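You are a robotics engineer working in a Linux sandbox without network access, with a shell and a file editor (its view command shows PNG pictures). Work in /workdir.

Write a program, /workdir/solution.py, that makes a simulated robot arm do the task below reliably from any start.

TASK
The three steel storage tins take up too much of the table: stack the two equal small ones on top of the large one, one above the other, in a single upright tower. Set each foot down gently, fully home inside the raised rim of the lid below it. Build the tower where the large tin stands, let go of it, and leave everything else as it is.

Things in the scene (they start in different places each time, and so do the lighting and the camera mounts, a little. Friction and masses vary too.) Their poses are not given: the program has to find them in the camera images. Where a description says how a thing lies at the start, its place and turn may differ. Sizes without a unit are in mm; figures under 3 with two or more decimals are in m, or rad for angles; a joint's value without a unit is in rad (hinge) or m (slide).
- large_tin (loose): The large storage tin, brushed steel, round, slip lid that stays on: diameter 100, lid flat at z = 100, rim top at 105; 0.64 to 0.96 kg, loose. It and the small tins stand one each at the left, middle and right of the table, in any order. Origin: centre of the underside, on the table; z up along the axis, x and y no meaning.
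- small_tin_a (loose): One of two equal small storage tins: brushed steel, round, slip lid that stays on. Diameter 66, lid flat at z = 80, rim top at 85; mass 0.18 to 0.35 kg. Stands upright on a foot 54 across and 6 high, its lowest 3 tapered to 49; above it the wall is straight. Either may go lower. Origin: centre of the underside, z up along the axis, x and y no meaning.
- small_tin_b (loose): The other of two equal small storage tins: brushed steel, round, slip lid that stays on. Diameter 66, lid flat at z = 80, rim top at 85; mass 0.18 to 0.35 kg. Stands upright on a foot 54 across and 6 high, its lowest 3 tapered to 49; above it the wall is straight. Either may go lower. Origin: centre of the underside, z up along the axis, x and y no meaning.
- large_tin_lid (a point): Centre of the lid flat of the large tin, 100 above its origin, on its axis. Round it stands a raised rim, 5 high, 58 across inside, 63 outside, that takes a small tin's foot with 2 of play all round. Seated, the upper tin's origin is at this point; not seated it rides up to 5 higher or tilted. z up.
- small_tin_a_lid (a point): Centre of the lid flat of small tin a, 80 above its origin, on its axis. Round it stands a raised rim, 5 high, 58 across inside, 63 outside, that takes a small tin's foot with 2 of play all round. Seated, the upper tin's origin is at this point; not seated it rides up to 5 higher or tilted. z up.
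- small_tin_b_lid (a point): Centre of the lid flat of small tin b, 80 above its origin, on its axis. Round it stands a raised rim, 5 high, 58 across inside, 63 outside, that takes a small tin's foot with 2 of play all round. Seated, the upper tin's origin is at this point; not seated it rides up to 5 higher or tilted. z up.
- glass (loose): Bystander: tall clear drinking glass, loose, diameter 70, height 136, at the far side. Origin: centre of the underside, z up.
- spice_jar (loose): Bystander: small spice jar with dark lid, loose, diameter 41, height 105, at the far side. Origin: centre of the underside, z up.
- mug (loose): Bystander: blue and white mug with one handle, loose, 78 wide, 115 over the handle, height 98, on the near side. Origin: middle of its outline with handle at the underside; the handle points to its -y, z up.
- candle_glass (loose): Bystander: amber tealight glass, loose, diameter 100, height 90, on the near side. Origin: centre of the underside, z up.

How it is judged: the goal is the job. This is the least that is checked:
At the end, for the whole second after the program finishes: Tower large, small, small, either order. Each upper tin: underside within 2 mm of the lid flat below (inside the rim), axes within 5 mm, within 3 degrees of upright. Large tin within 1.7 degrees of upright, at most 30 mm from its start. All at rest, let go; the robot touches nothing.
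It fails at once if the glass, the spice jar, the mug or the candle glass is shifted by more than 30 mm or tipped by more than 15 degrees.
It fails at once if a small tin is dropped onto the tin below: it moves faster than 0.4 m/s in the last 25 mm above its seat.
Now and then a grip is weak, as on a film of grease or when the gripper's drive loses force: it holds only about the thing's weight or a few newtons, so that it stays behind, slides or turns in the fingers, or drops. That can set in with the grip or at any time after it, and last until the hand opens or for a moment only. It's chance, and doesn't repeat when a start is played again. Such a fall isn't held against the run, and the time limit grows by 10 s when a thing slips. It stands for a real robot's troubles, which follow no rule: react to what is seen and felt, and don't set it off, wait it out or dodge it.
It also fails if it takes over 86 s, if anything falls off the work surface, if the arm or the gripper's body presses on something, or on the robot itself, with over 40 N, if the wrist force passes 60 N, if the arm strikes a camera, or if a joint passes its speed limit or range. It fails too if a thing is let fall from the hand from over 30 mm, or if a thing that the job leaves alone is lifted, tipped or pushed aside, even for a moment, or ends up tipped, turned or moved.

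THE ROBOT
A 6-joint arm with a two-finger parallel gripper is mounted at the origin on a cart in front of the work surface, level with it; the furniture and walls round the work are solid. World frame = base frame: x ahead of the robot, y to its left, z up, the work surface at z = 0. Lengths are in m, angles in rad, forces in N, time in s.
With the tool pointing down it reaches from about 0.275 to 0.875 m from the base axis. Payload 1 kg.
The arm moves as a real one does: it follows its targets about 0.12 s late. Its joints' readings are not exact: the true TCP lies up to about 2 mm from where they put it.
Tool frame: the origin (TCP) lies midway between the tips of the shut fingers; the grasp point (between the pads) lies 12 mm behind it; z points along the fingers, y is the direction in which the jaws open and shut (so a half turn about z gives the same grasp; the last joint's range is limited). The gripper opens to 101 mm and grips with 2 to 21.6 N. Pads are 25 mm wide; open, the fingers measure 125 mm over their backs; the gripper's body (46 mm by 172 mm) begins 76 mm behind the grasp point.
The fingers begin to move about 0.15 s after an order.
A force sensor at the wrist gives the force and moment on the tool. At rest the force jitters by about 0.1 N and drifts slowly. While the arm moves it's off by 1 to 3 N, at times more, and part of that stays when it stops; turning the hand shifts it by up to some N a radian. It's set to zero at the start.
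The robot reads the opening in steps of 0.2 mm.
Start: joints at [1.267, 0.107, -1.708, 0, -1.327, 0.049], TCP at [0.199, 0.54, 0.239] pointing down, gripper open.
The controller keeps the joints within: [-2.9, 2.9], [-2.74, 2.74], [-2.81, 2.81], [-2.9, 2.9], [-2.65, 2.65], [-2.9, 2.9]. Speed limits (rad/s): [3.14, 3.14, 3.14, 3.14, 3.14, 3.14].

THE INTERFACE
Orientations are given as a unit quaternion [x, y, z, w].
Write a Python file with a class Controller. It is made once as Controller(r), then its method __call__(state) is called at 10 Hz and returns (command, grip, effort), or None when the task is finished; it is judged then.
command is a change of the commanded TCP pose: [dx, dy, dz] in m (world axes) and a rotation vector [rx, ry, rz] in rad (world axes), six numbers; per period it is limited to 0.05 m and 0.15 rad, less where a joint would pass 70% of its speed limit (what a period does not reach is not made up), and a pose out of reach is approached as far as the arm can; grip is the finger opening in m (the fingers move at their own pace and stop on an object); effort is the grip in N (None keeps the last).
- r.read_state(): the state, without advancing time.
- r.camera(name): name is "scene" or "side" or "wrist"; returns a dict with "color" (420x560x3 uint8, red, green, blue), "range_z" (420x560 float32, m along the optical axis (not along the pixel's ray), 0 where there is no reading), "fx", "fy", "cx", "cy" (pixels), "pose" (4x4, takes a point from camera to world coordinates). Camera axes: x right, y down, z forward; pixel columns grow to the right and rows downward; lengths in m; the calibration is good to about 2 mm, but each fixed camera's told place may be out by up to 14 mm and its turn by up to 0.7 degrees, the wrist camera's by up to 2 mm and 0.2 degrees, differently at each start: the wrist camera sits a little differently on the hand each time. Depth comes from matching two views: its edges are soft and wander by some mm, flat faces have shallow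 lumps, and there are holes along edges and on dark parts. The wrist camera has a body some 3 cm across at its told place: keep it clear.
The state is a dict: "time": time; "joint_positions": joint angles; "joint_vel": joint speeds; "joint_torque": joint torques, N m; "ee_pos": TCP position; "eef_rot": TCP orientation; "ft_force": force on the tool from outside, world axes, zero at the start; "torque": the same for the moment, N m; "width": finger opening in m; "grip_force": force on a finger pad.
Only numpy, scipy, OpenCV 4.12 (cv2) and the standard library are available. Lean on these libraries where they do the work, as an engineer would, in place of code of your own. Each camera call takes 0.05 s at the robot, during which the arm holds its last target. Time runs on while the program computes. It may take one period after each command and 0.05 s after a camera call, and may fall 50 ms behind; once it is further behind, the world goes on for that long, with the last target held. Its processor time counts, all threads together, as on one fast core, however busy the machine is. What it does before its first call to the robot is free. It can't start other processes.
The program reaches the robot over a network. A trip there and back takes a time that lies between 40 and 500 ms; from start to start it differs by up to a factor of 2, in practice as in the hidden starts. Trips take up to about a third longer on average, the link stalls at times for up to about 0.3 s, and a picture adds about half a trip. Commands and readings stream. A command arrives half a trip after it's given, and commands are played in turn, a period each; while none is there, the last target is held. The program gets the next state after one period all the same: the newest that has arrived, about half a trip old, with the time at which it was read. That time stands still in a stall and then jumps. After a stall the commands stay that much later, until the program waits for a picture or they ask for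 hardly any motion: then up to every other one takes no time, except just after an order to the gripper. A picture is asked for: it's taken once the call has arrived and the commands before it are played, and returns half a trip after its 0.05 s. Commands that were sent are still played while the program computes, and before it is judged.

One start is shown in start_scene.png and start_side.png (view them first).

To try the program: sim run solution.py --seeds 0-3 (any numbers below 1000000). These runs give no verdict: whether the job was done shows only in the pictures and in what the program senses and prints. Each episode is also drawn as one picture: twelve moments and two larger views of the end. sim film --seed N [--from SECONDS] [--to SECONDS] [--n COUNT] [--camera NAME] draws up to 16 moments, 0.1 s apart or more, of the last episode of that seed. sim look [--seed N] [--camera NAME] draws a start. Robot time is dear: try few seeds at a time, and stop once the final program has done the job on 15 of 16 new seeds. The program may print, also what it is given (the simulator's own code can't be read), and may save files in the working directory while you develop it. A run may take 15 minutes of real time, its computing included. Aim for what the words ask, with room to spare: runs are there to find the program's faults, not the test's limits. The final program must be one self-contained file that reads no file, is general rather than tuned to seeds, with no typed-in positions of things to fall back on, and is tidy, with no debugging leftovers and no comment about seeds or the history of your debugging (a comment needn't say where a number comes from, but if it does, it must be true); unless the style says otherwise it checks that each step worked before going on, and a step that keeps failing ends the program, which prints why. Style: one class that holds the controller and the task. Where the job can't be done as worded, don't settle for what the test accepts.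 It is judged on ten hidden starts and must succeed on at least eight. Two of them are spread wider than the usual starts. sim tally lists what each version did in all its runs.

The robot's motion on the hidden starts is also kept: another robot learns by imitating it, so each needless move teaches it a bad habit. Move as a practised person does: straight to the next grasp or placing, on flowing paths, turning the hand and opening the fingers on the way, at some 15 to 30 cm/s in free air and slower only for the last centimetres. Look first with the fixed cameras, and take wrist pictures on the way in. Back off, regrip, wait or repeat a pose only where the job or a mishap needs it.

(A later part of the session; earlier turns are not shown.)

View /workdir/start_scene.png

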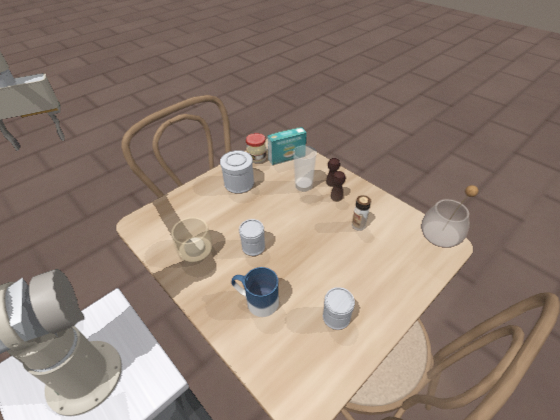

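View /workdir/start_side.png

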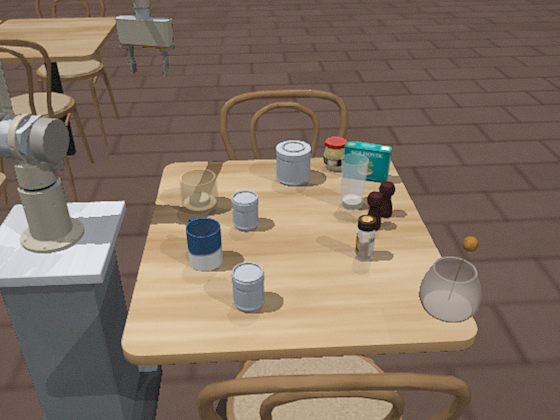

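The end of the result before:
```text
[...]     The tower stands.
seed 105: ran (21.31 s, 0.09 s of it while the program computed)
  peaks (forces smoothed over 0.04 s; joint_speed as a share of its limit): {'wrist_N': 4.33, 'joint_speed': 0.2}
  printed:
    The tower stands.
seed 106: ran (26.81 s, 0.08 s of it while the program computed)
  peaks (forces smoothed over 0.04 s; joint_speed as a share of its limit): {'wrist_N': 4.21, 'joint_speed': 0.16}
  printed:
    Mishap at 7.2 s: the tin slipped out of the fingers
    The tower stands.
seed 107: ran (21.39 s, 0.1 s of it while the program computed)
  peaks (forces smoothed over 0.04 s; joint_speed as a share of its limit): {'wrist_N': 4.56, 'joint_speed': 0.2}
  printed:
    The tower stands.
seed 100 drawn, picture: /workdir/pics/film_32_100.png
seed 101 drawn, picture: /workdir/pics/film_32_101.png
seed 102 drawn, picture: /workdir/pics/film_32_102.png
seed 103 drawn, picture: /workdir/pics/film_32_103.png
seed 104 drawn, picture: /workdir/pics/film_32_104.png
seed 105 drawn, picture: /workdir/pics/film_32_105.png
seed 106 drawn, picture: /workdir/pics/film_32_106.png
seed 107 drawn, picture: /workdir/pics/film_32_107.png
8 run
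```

```bash
cd /workdir; cat > ends.py <<'E'
import cv2,glob,sys,numpy as np
I=[]
for f in sorted(glob.glob(sys.argv[1])):
    m=cv2.imread(f);I.append(np.hstack([np.vstack([m[:225,:300],m[450:675,900:]]),m[675:,600:]]))
cv2.imwrite('pics/a.png',np.vstack([np.hstack(I[i:i+2]) for i in range(0,len(I),2)]))
E
python3 ends.py 'pics/film_32_10*'
cp $(sim film --seed 101 --from 13 --to 18 --n 16 --camera side | cut -d' ' -f2) pics/b.png
```

View /workdir/pics/a.png

View /workdir/pics/b.png

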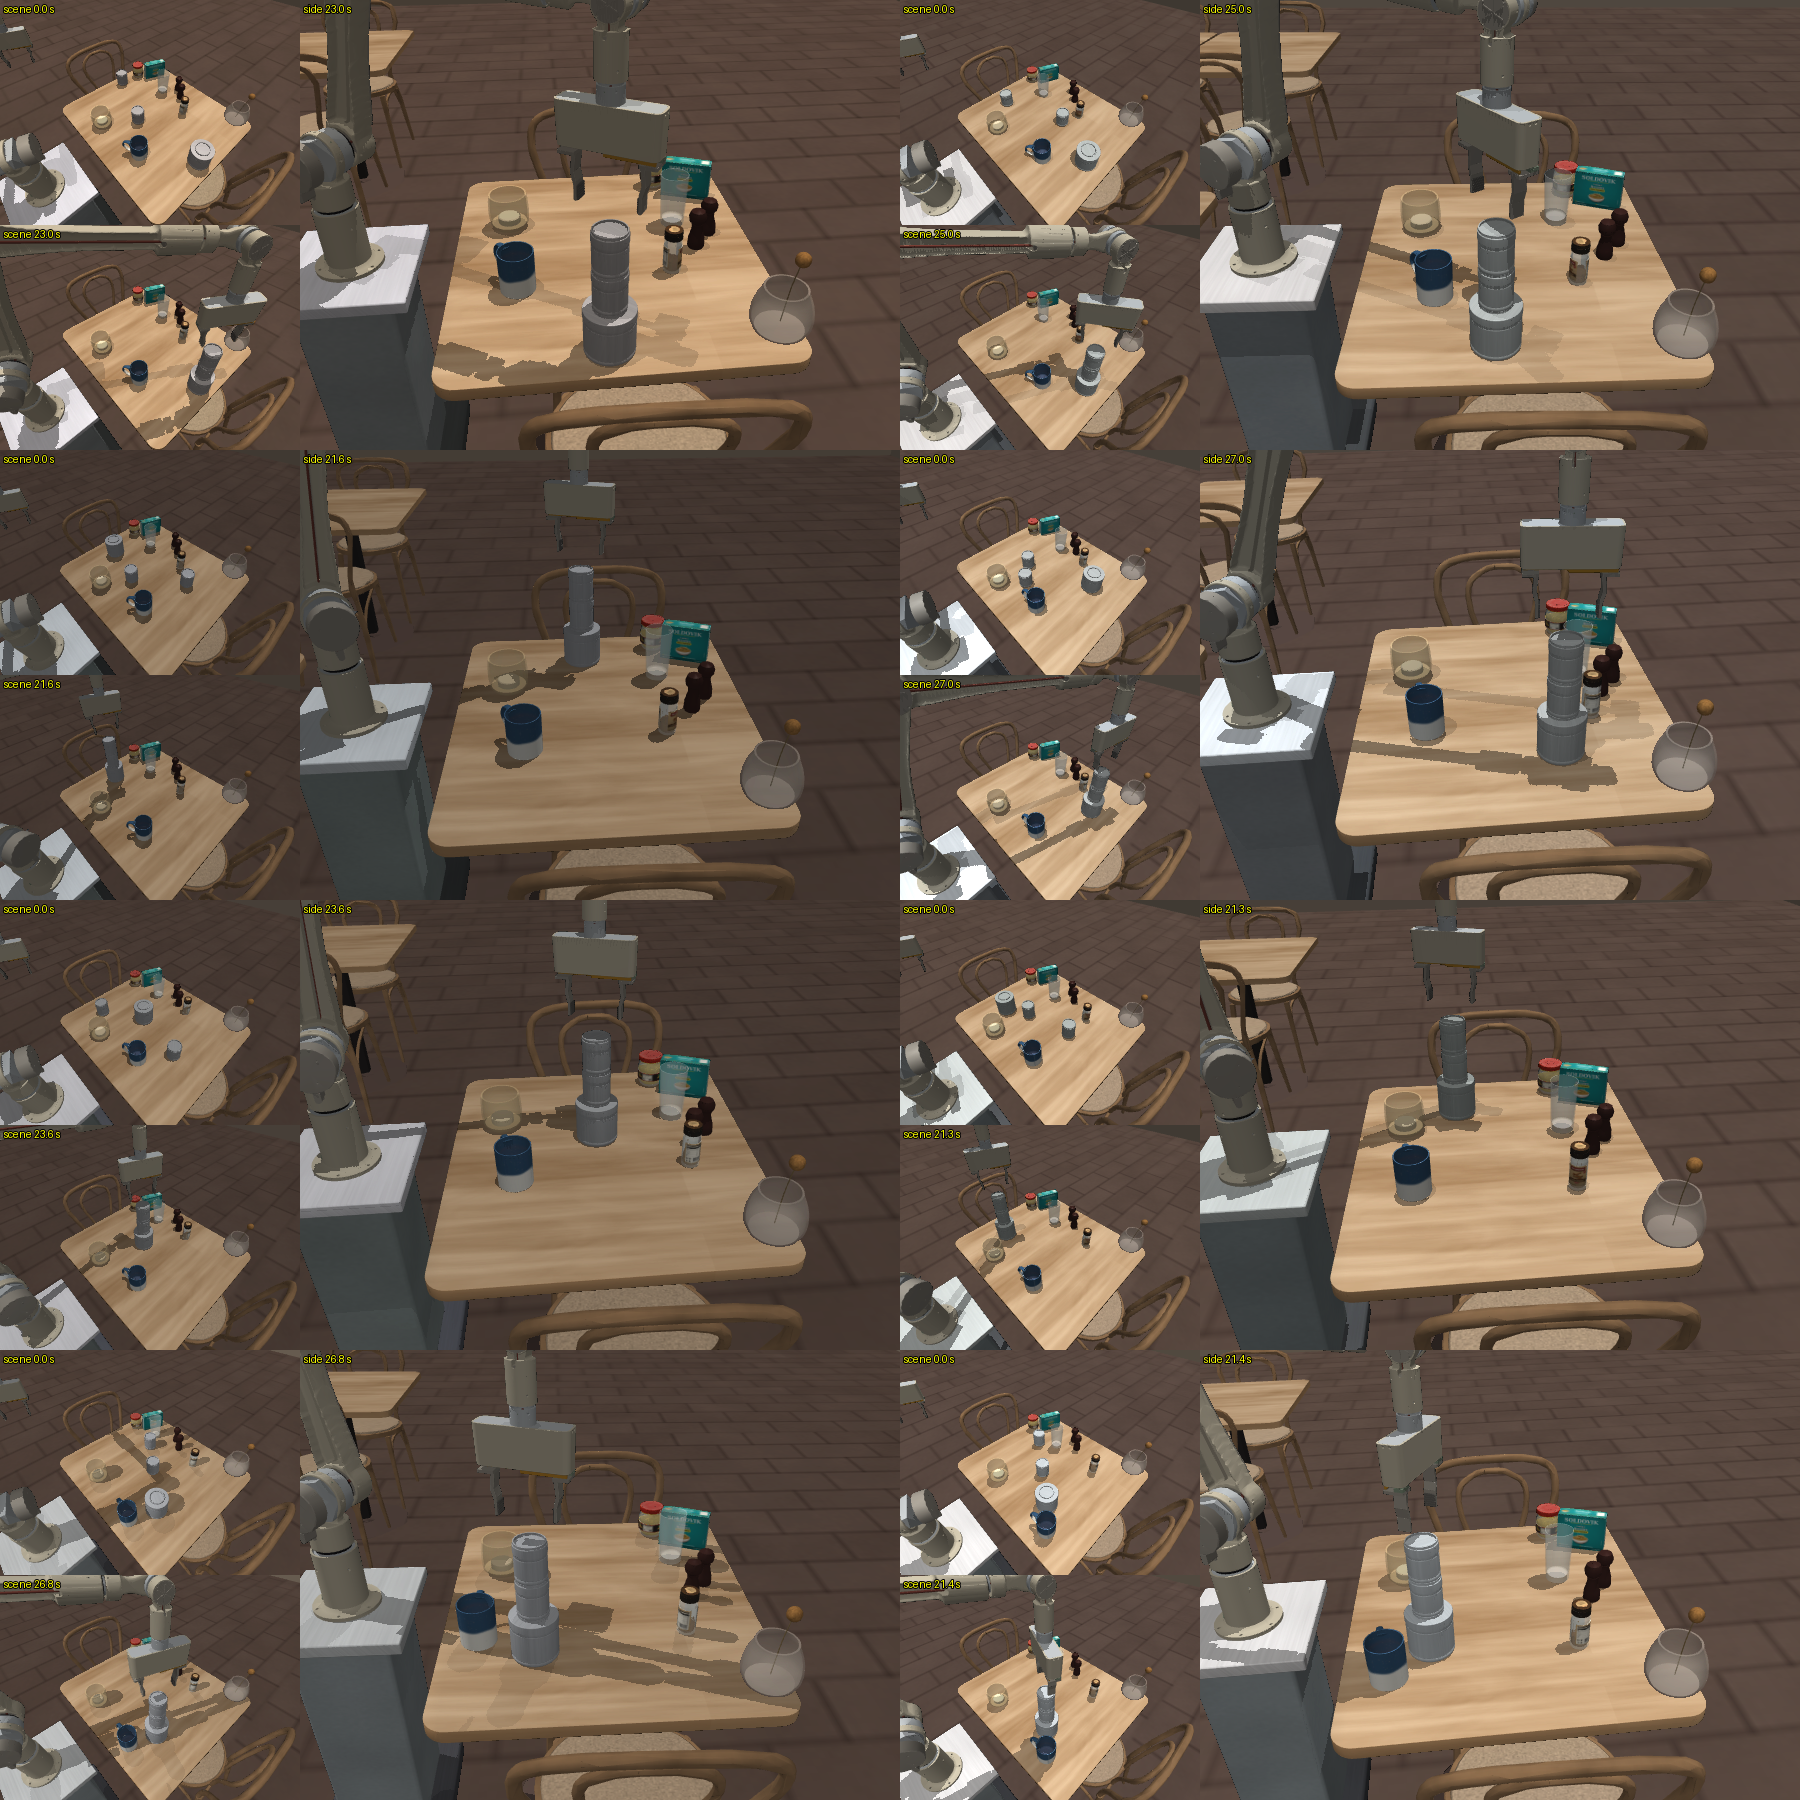

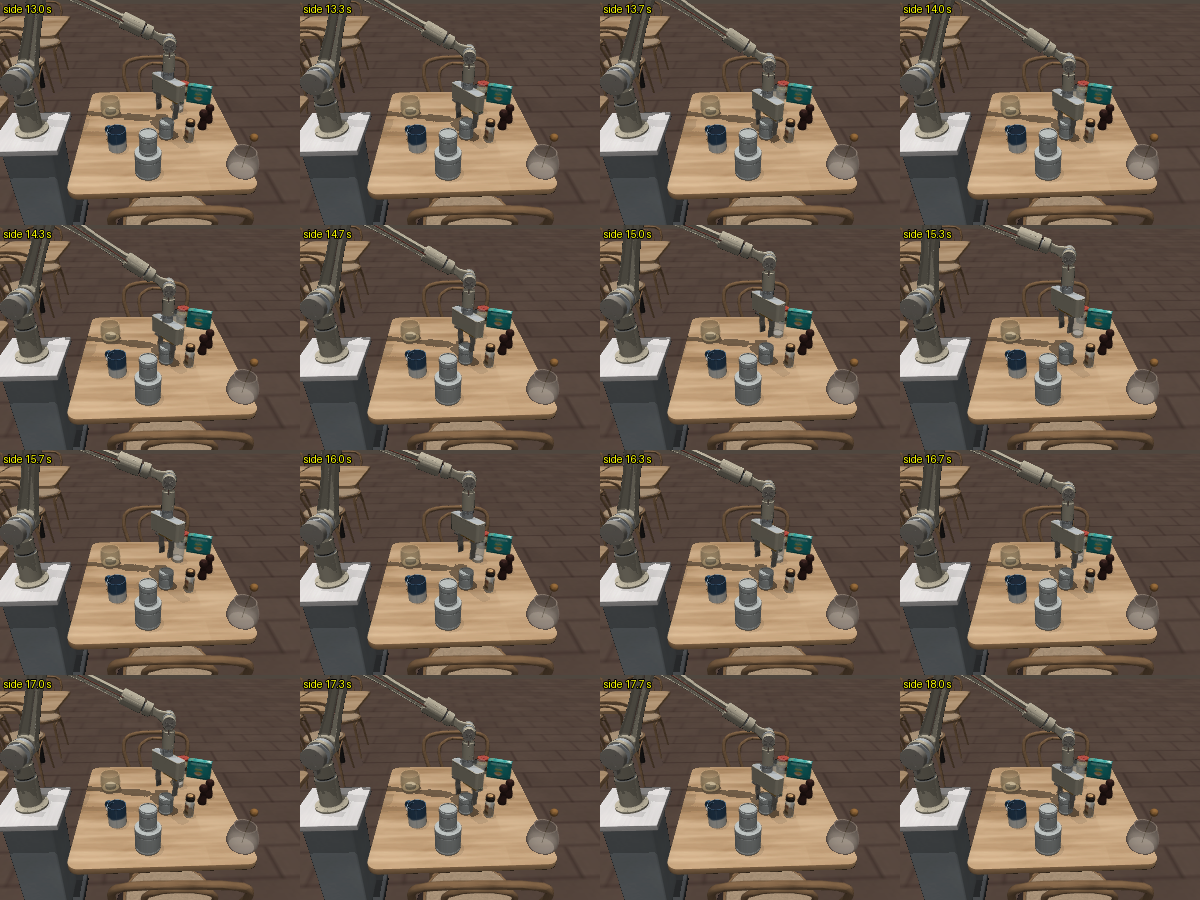

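```bash
cd /workdir; sim run solution.py --seeds 108-115 | tee out.txt | grep -v drawn; n=$(grep -o 'film_[0-9]*_' out.txt | head -1); python3 ends.py "pics/${n}1*"
```

View /workdir/pics/a.png

```text
seed 108: ran (24.58 s, 0.1 s of it while the program computed)
  peaks (forces smoothed over 0.04 s; joint_speed as a share of its limit): {'wrist_N': 4.73, 'joint_speed': 0.18}
  printed:
    Mishap at 14.8 s: the tin slipped out of the fingers
    The tower stands.
seed 109: ran (21.42 s, 0.1 s of it while the program computed)
  peaks (forces smoothed over 0.04 s; joint_speed as a share of its limit): {'wrist_N': 4.01, 'joint_speed': 0.17}
  printed:
    The tower stands.
seed 110: ran (20.44 s, 0.09 s of it while the program computed)
  peaks (forces smoothed over 0.04 s; joint_speed as a share of its limit): {'wrist_N': 5.16, 'joint_speed': 0.17}
  printed:
    The tower stands.
seed 111: ran (26.2 s, 0.1 s of it while the program computed)
  peaks (forces smoothed over 0.04 s; joint_speed as a share of its limit): {'wrist_N': 4.61, 'joint_speed': 0.23}
  printed:
    Mishap at 15.4 s: the tin slipped out of the fingers
    The tower stands.
seed 112: ran (19.18 s, 0.11 s of it while the program computed)
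  peaks (forces smoothed over 0.04 s; joint_speed as a share of its limit): {'wrist_N': 4.05, 'joint_speed': 0.17}
  printed:
    The tower stands.
seed 113: ran (22.33 s, 0.09 s of it while the program computed)
  peaks (forces smoothed over 0.04 s; joint_speed as a share of its limit): {'wrist_N': 5.14, 'joint_speed': 0.24}
  printed:
    The tower stands.
seed 114: ran (24.57 s, 0.1 s of it while the program computed)
  peaks (forces smoothed over 0.04 s; joint_speed as a share of its limit): {'wrist_N': 7.39, 'joint_speed': 0.2}
  printed:
    The tower stands.
seed 115: ran (20.6 s, 0.11 s of it while the program computed)
  peaks (forces smoothed over 0.04 s; joint_speed as a share of its limit): {'wrist_N': 4.89, 'joint_speed': 0.25}
  printed:
    The tower stands.
8 run
```

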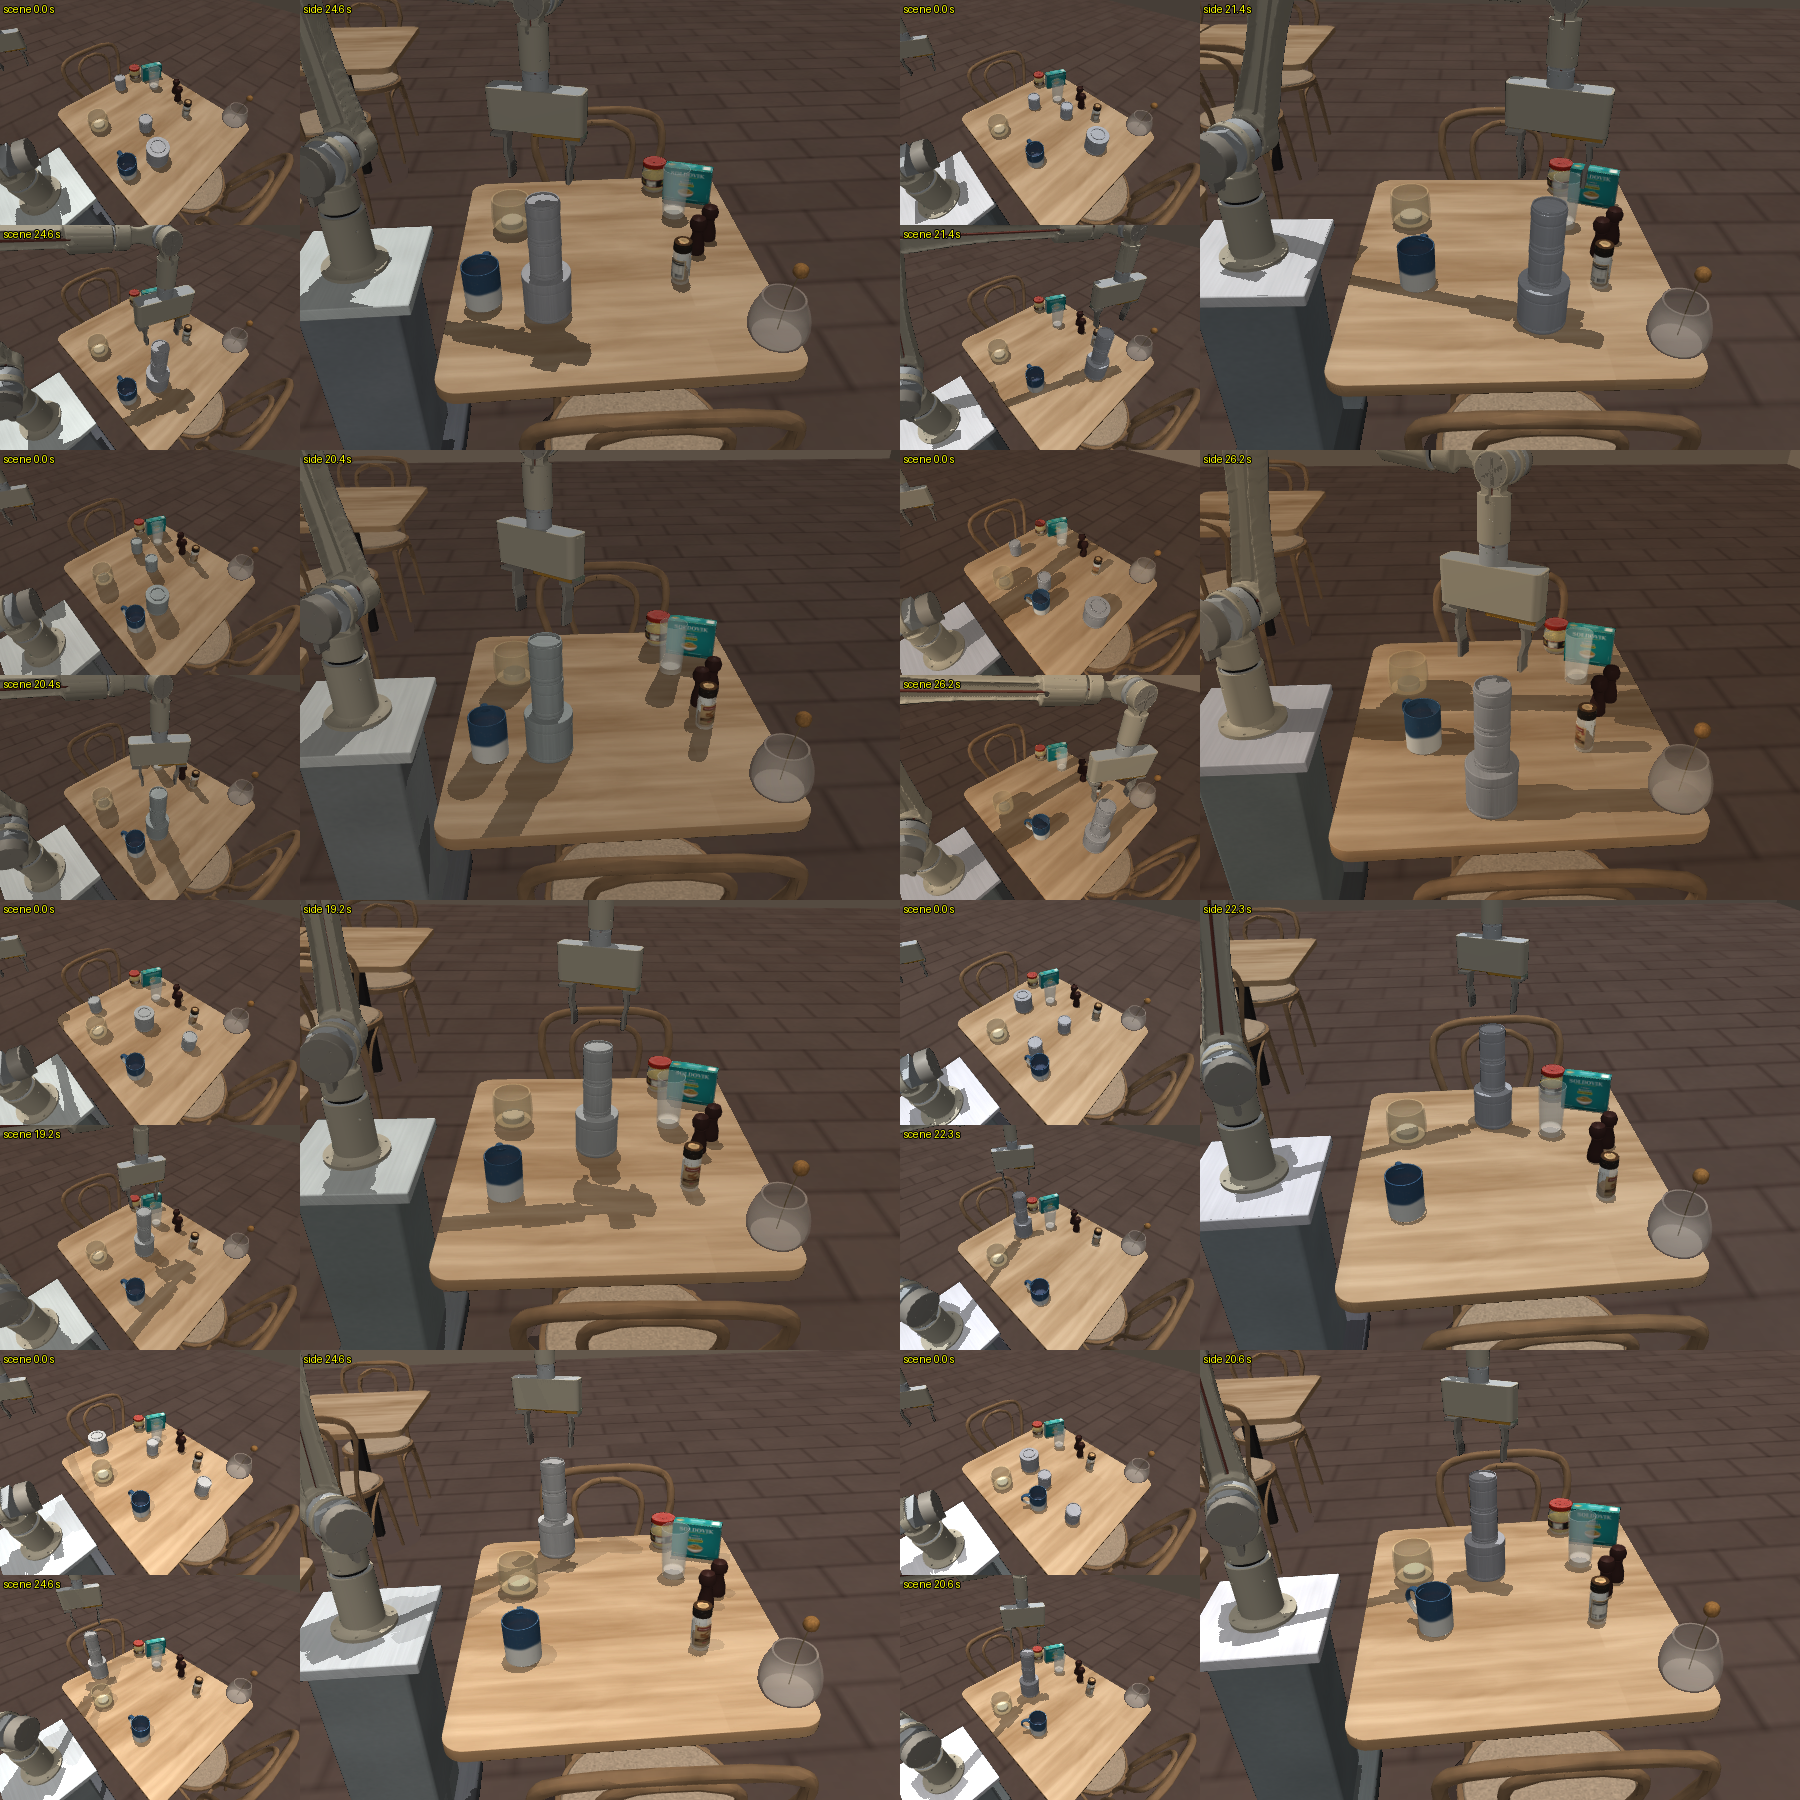

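```bash
cd /workdir; i=0; for a in "103 14.6 16.4" "104 12.3 14.1" "106 5.9 7.7" "108 13.5 15.3" "111 14.1 15.9"; do set -- $a; cp $(sim film --seed $1 --from $2 --to $3 --n 8 --camera side | cut -d' ' -f2) pics/s$1.png; done
python3 -c "
import cv2,glob,numpy as np
cv2.imwrite('pics/a.png',np.vstack([cv2.imread(f) for f in sorted(glob.glob('pics/s1*.png'))]))"
mkdir -p dev; for f in *.py out.txt; do [ $f = solution.py ] || mv $f dev/; done; rm -rf data __pycache__; grep -n "print\|open(\|seed" solution.py; sim tally | tail -25
```

View /workdir/pics/a.png

```text
88:            print("Stopping:", trouble)
96:            print(f"Mishap at {self.state['time']:.1f} s: {trouble}")
98:                print(f"Stopping after {mishaps} mishaps: {trouble}")
102:                print("Stopping:", trouble)
104:        print("The tower stands.")
172:                print("Can't see both the tin in the hand and the rim below it")
184:            print("The foot did not go home in the rim")
versions 1-4: 9 runs
version 5, devdrop.py: 2 runs, on seeds 0-1; peak wrist force 5 N, highest fall 90 mm, largest shift of a thing to be left alone 0 mm
version 6, devdrop.py: 4 runs, on seeds 0,8-10; peak wrist force 7 N, highest fall 90 mm, largest shift of a thing to be left alone 0 mm
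version 7, devdrop.py: 1 runs, on seeds 10; peak wrist force 4 N, highest fall 61 mm, largest shift of a thing to be left alone 0 mm
version 8, devdrop.py: 1 runs, on seeds 11; peak wrist force 4 N, highest fall 0 mm, largest shift of a thing to be left alone 0 mm
version 9, devdrop.py: 1 runs, on seeds 12; peak wrist force 5 N, highest fall 0 mm, largest shift of a thing to be left alone 0 mm
version 10, devdrop.py: 1 runs, on seeds 13; peak wrist force 4 N, highest fall 0 mm, largest shift of a thing to be left alone 0 mm
version 11, devdrop.py: 1 runs, on seeds 11; peak wrist force 22 N, highest fall 23 mm, largest shift of a thing to be left alone 13 mm
version 12, devdrop.py: 1 runs, on seeds 12; peak wrist force 22 N, highest fall 29 mm, largest shift of a thing to be left alone 0 mm
version 13, devdrop.py: 1 runs, on seeds 13; peak wrist force 4 N, highest fall 0 mm, largest shift of a thing to be left alone 0 mm
version 14, devdrop.py: 1 runs, on seeds 10; peak wrist force 10 N, highest fall 61 mm, largest shift of a thing to be left alone 0 mm
version 15, devdrop.py: 1 runs, on seeds 14; peak wrist force 8 N, highest fall 56 mm, largest shift of a thing to be left alone 24 mm
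version 16, solution.py as it stands: 16 runs, on seeds 100-115; peak wrist force 7 N, highest fall 0 mm, largest shift of a thing to be left alone 0 mm
```

```text
read_image /workdir/pics/a.png failed: ret.returncode=1, ret.stderr=b'convert: the picture is 1200x4500 pixels; each side may be at most 4096\n'
```

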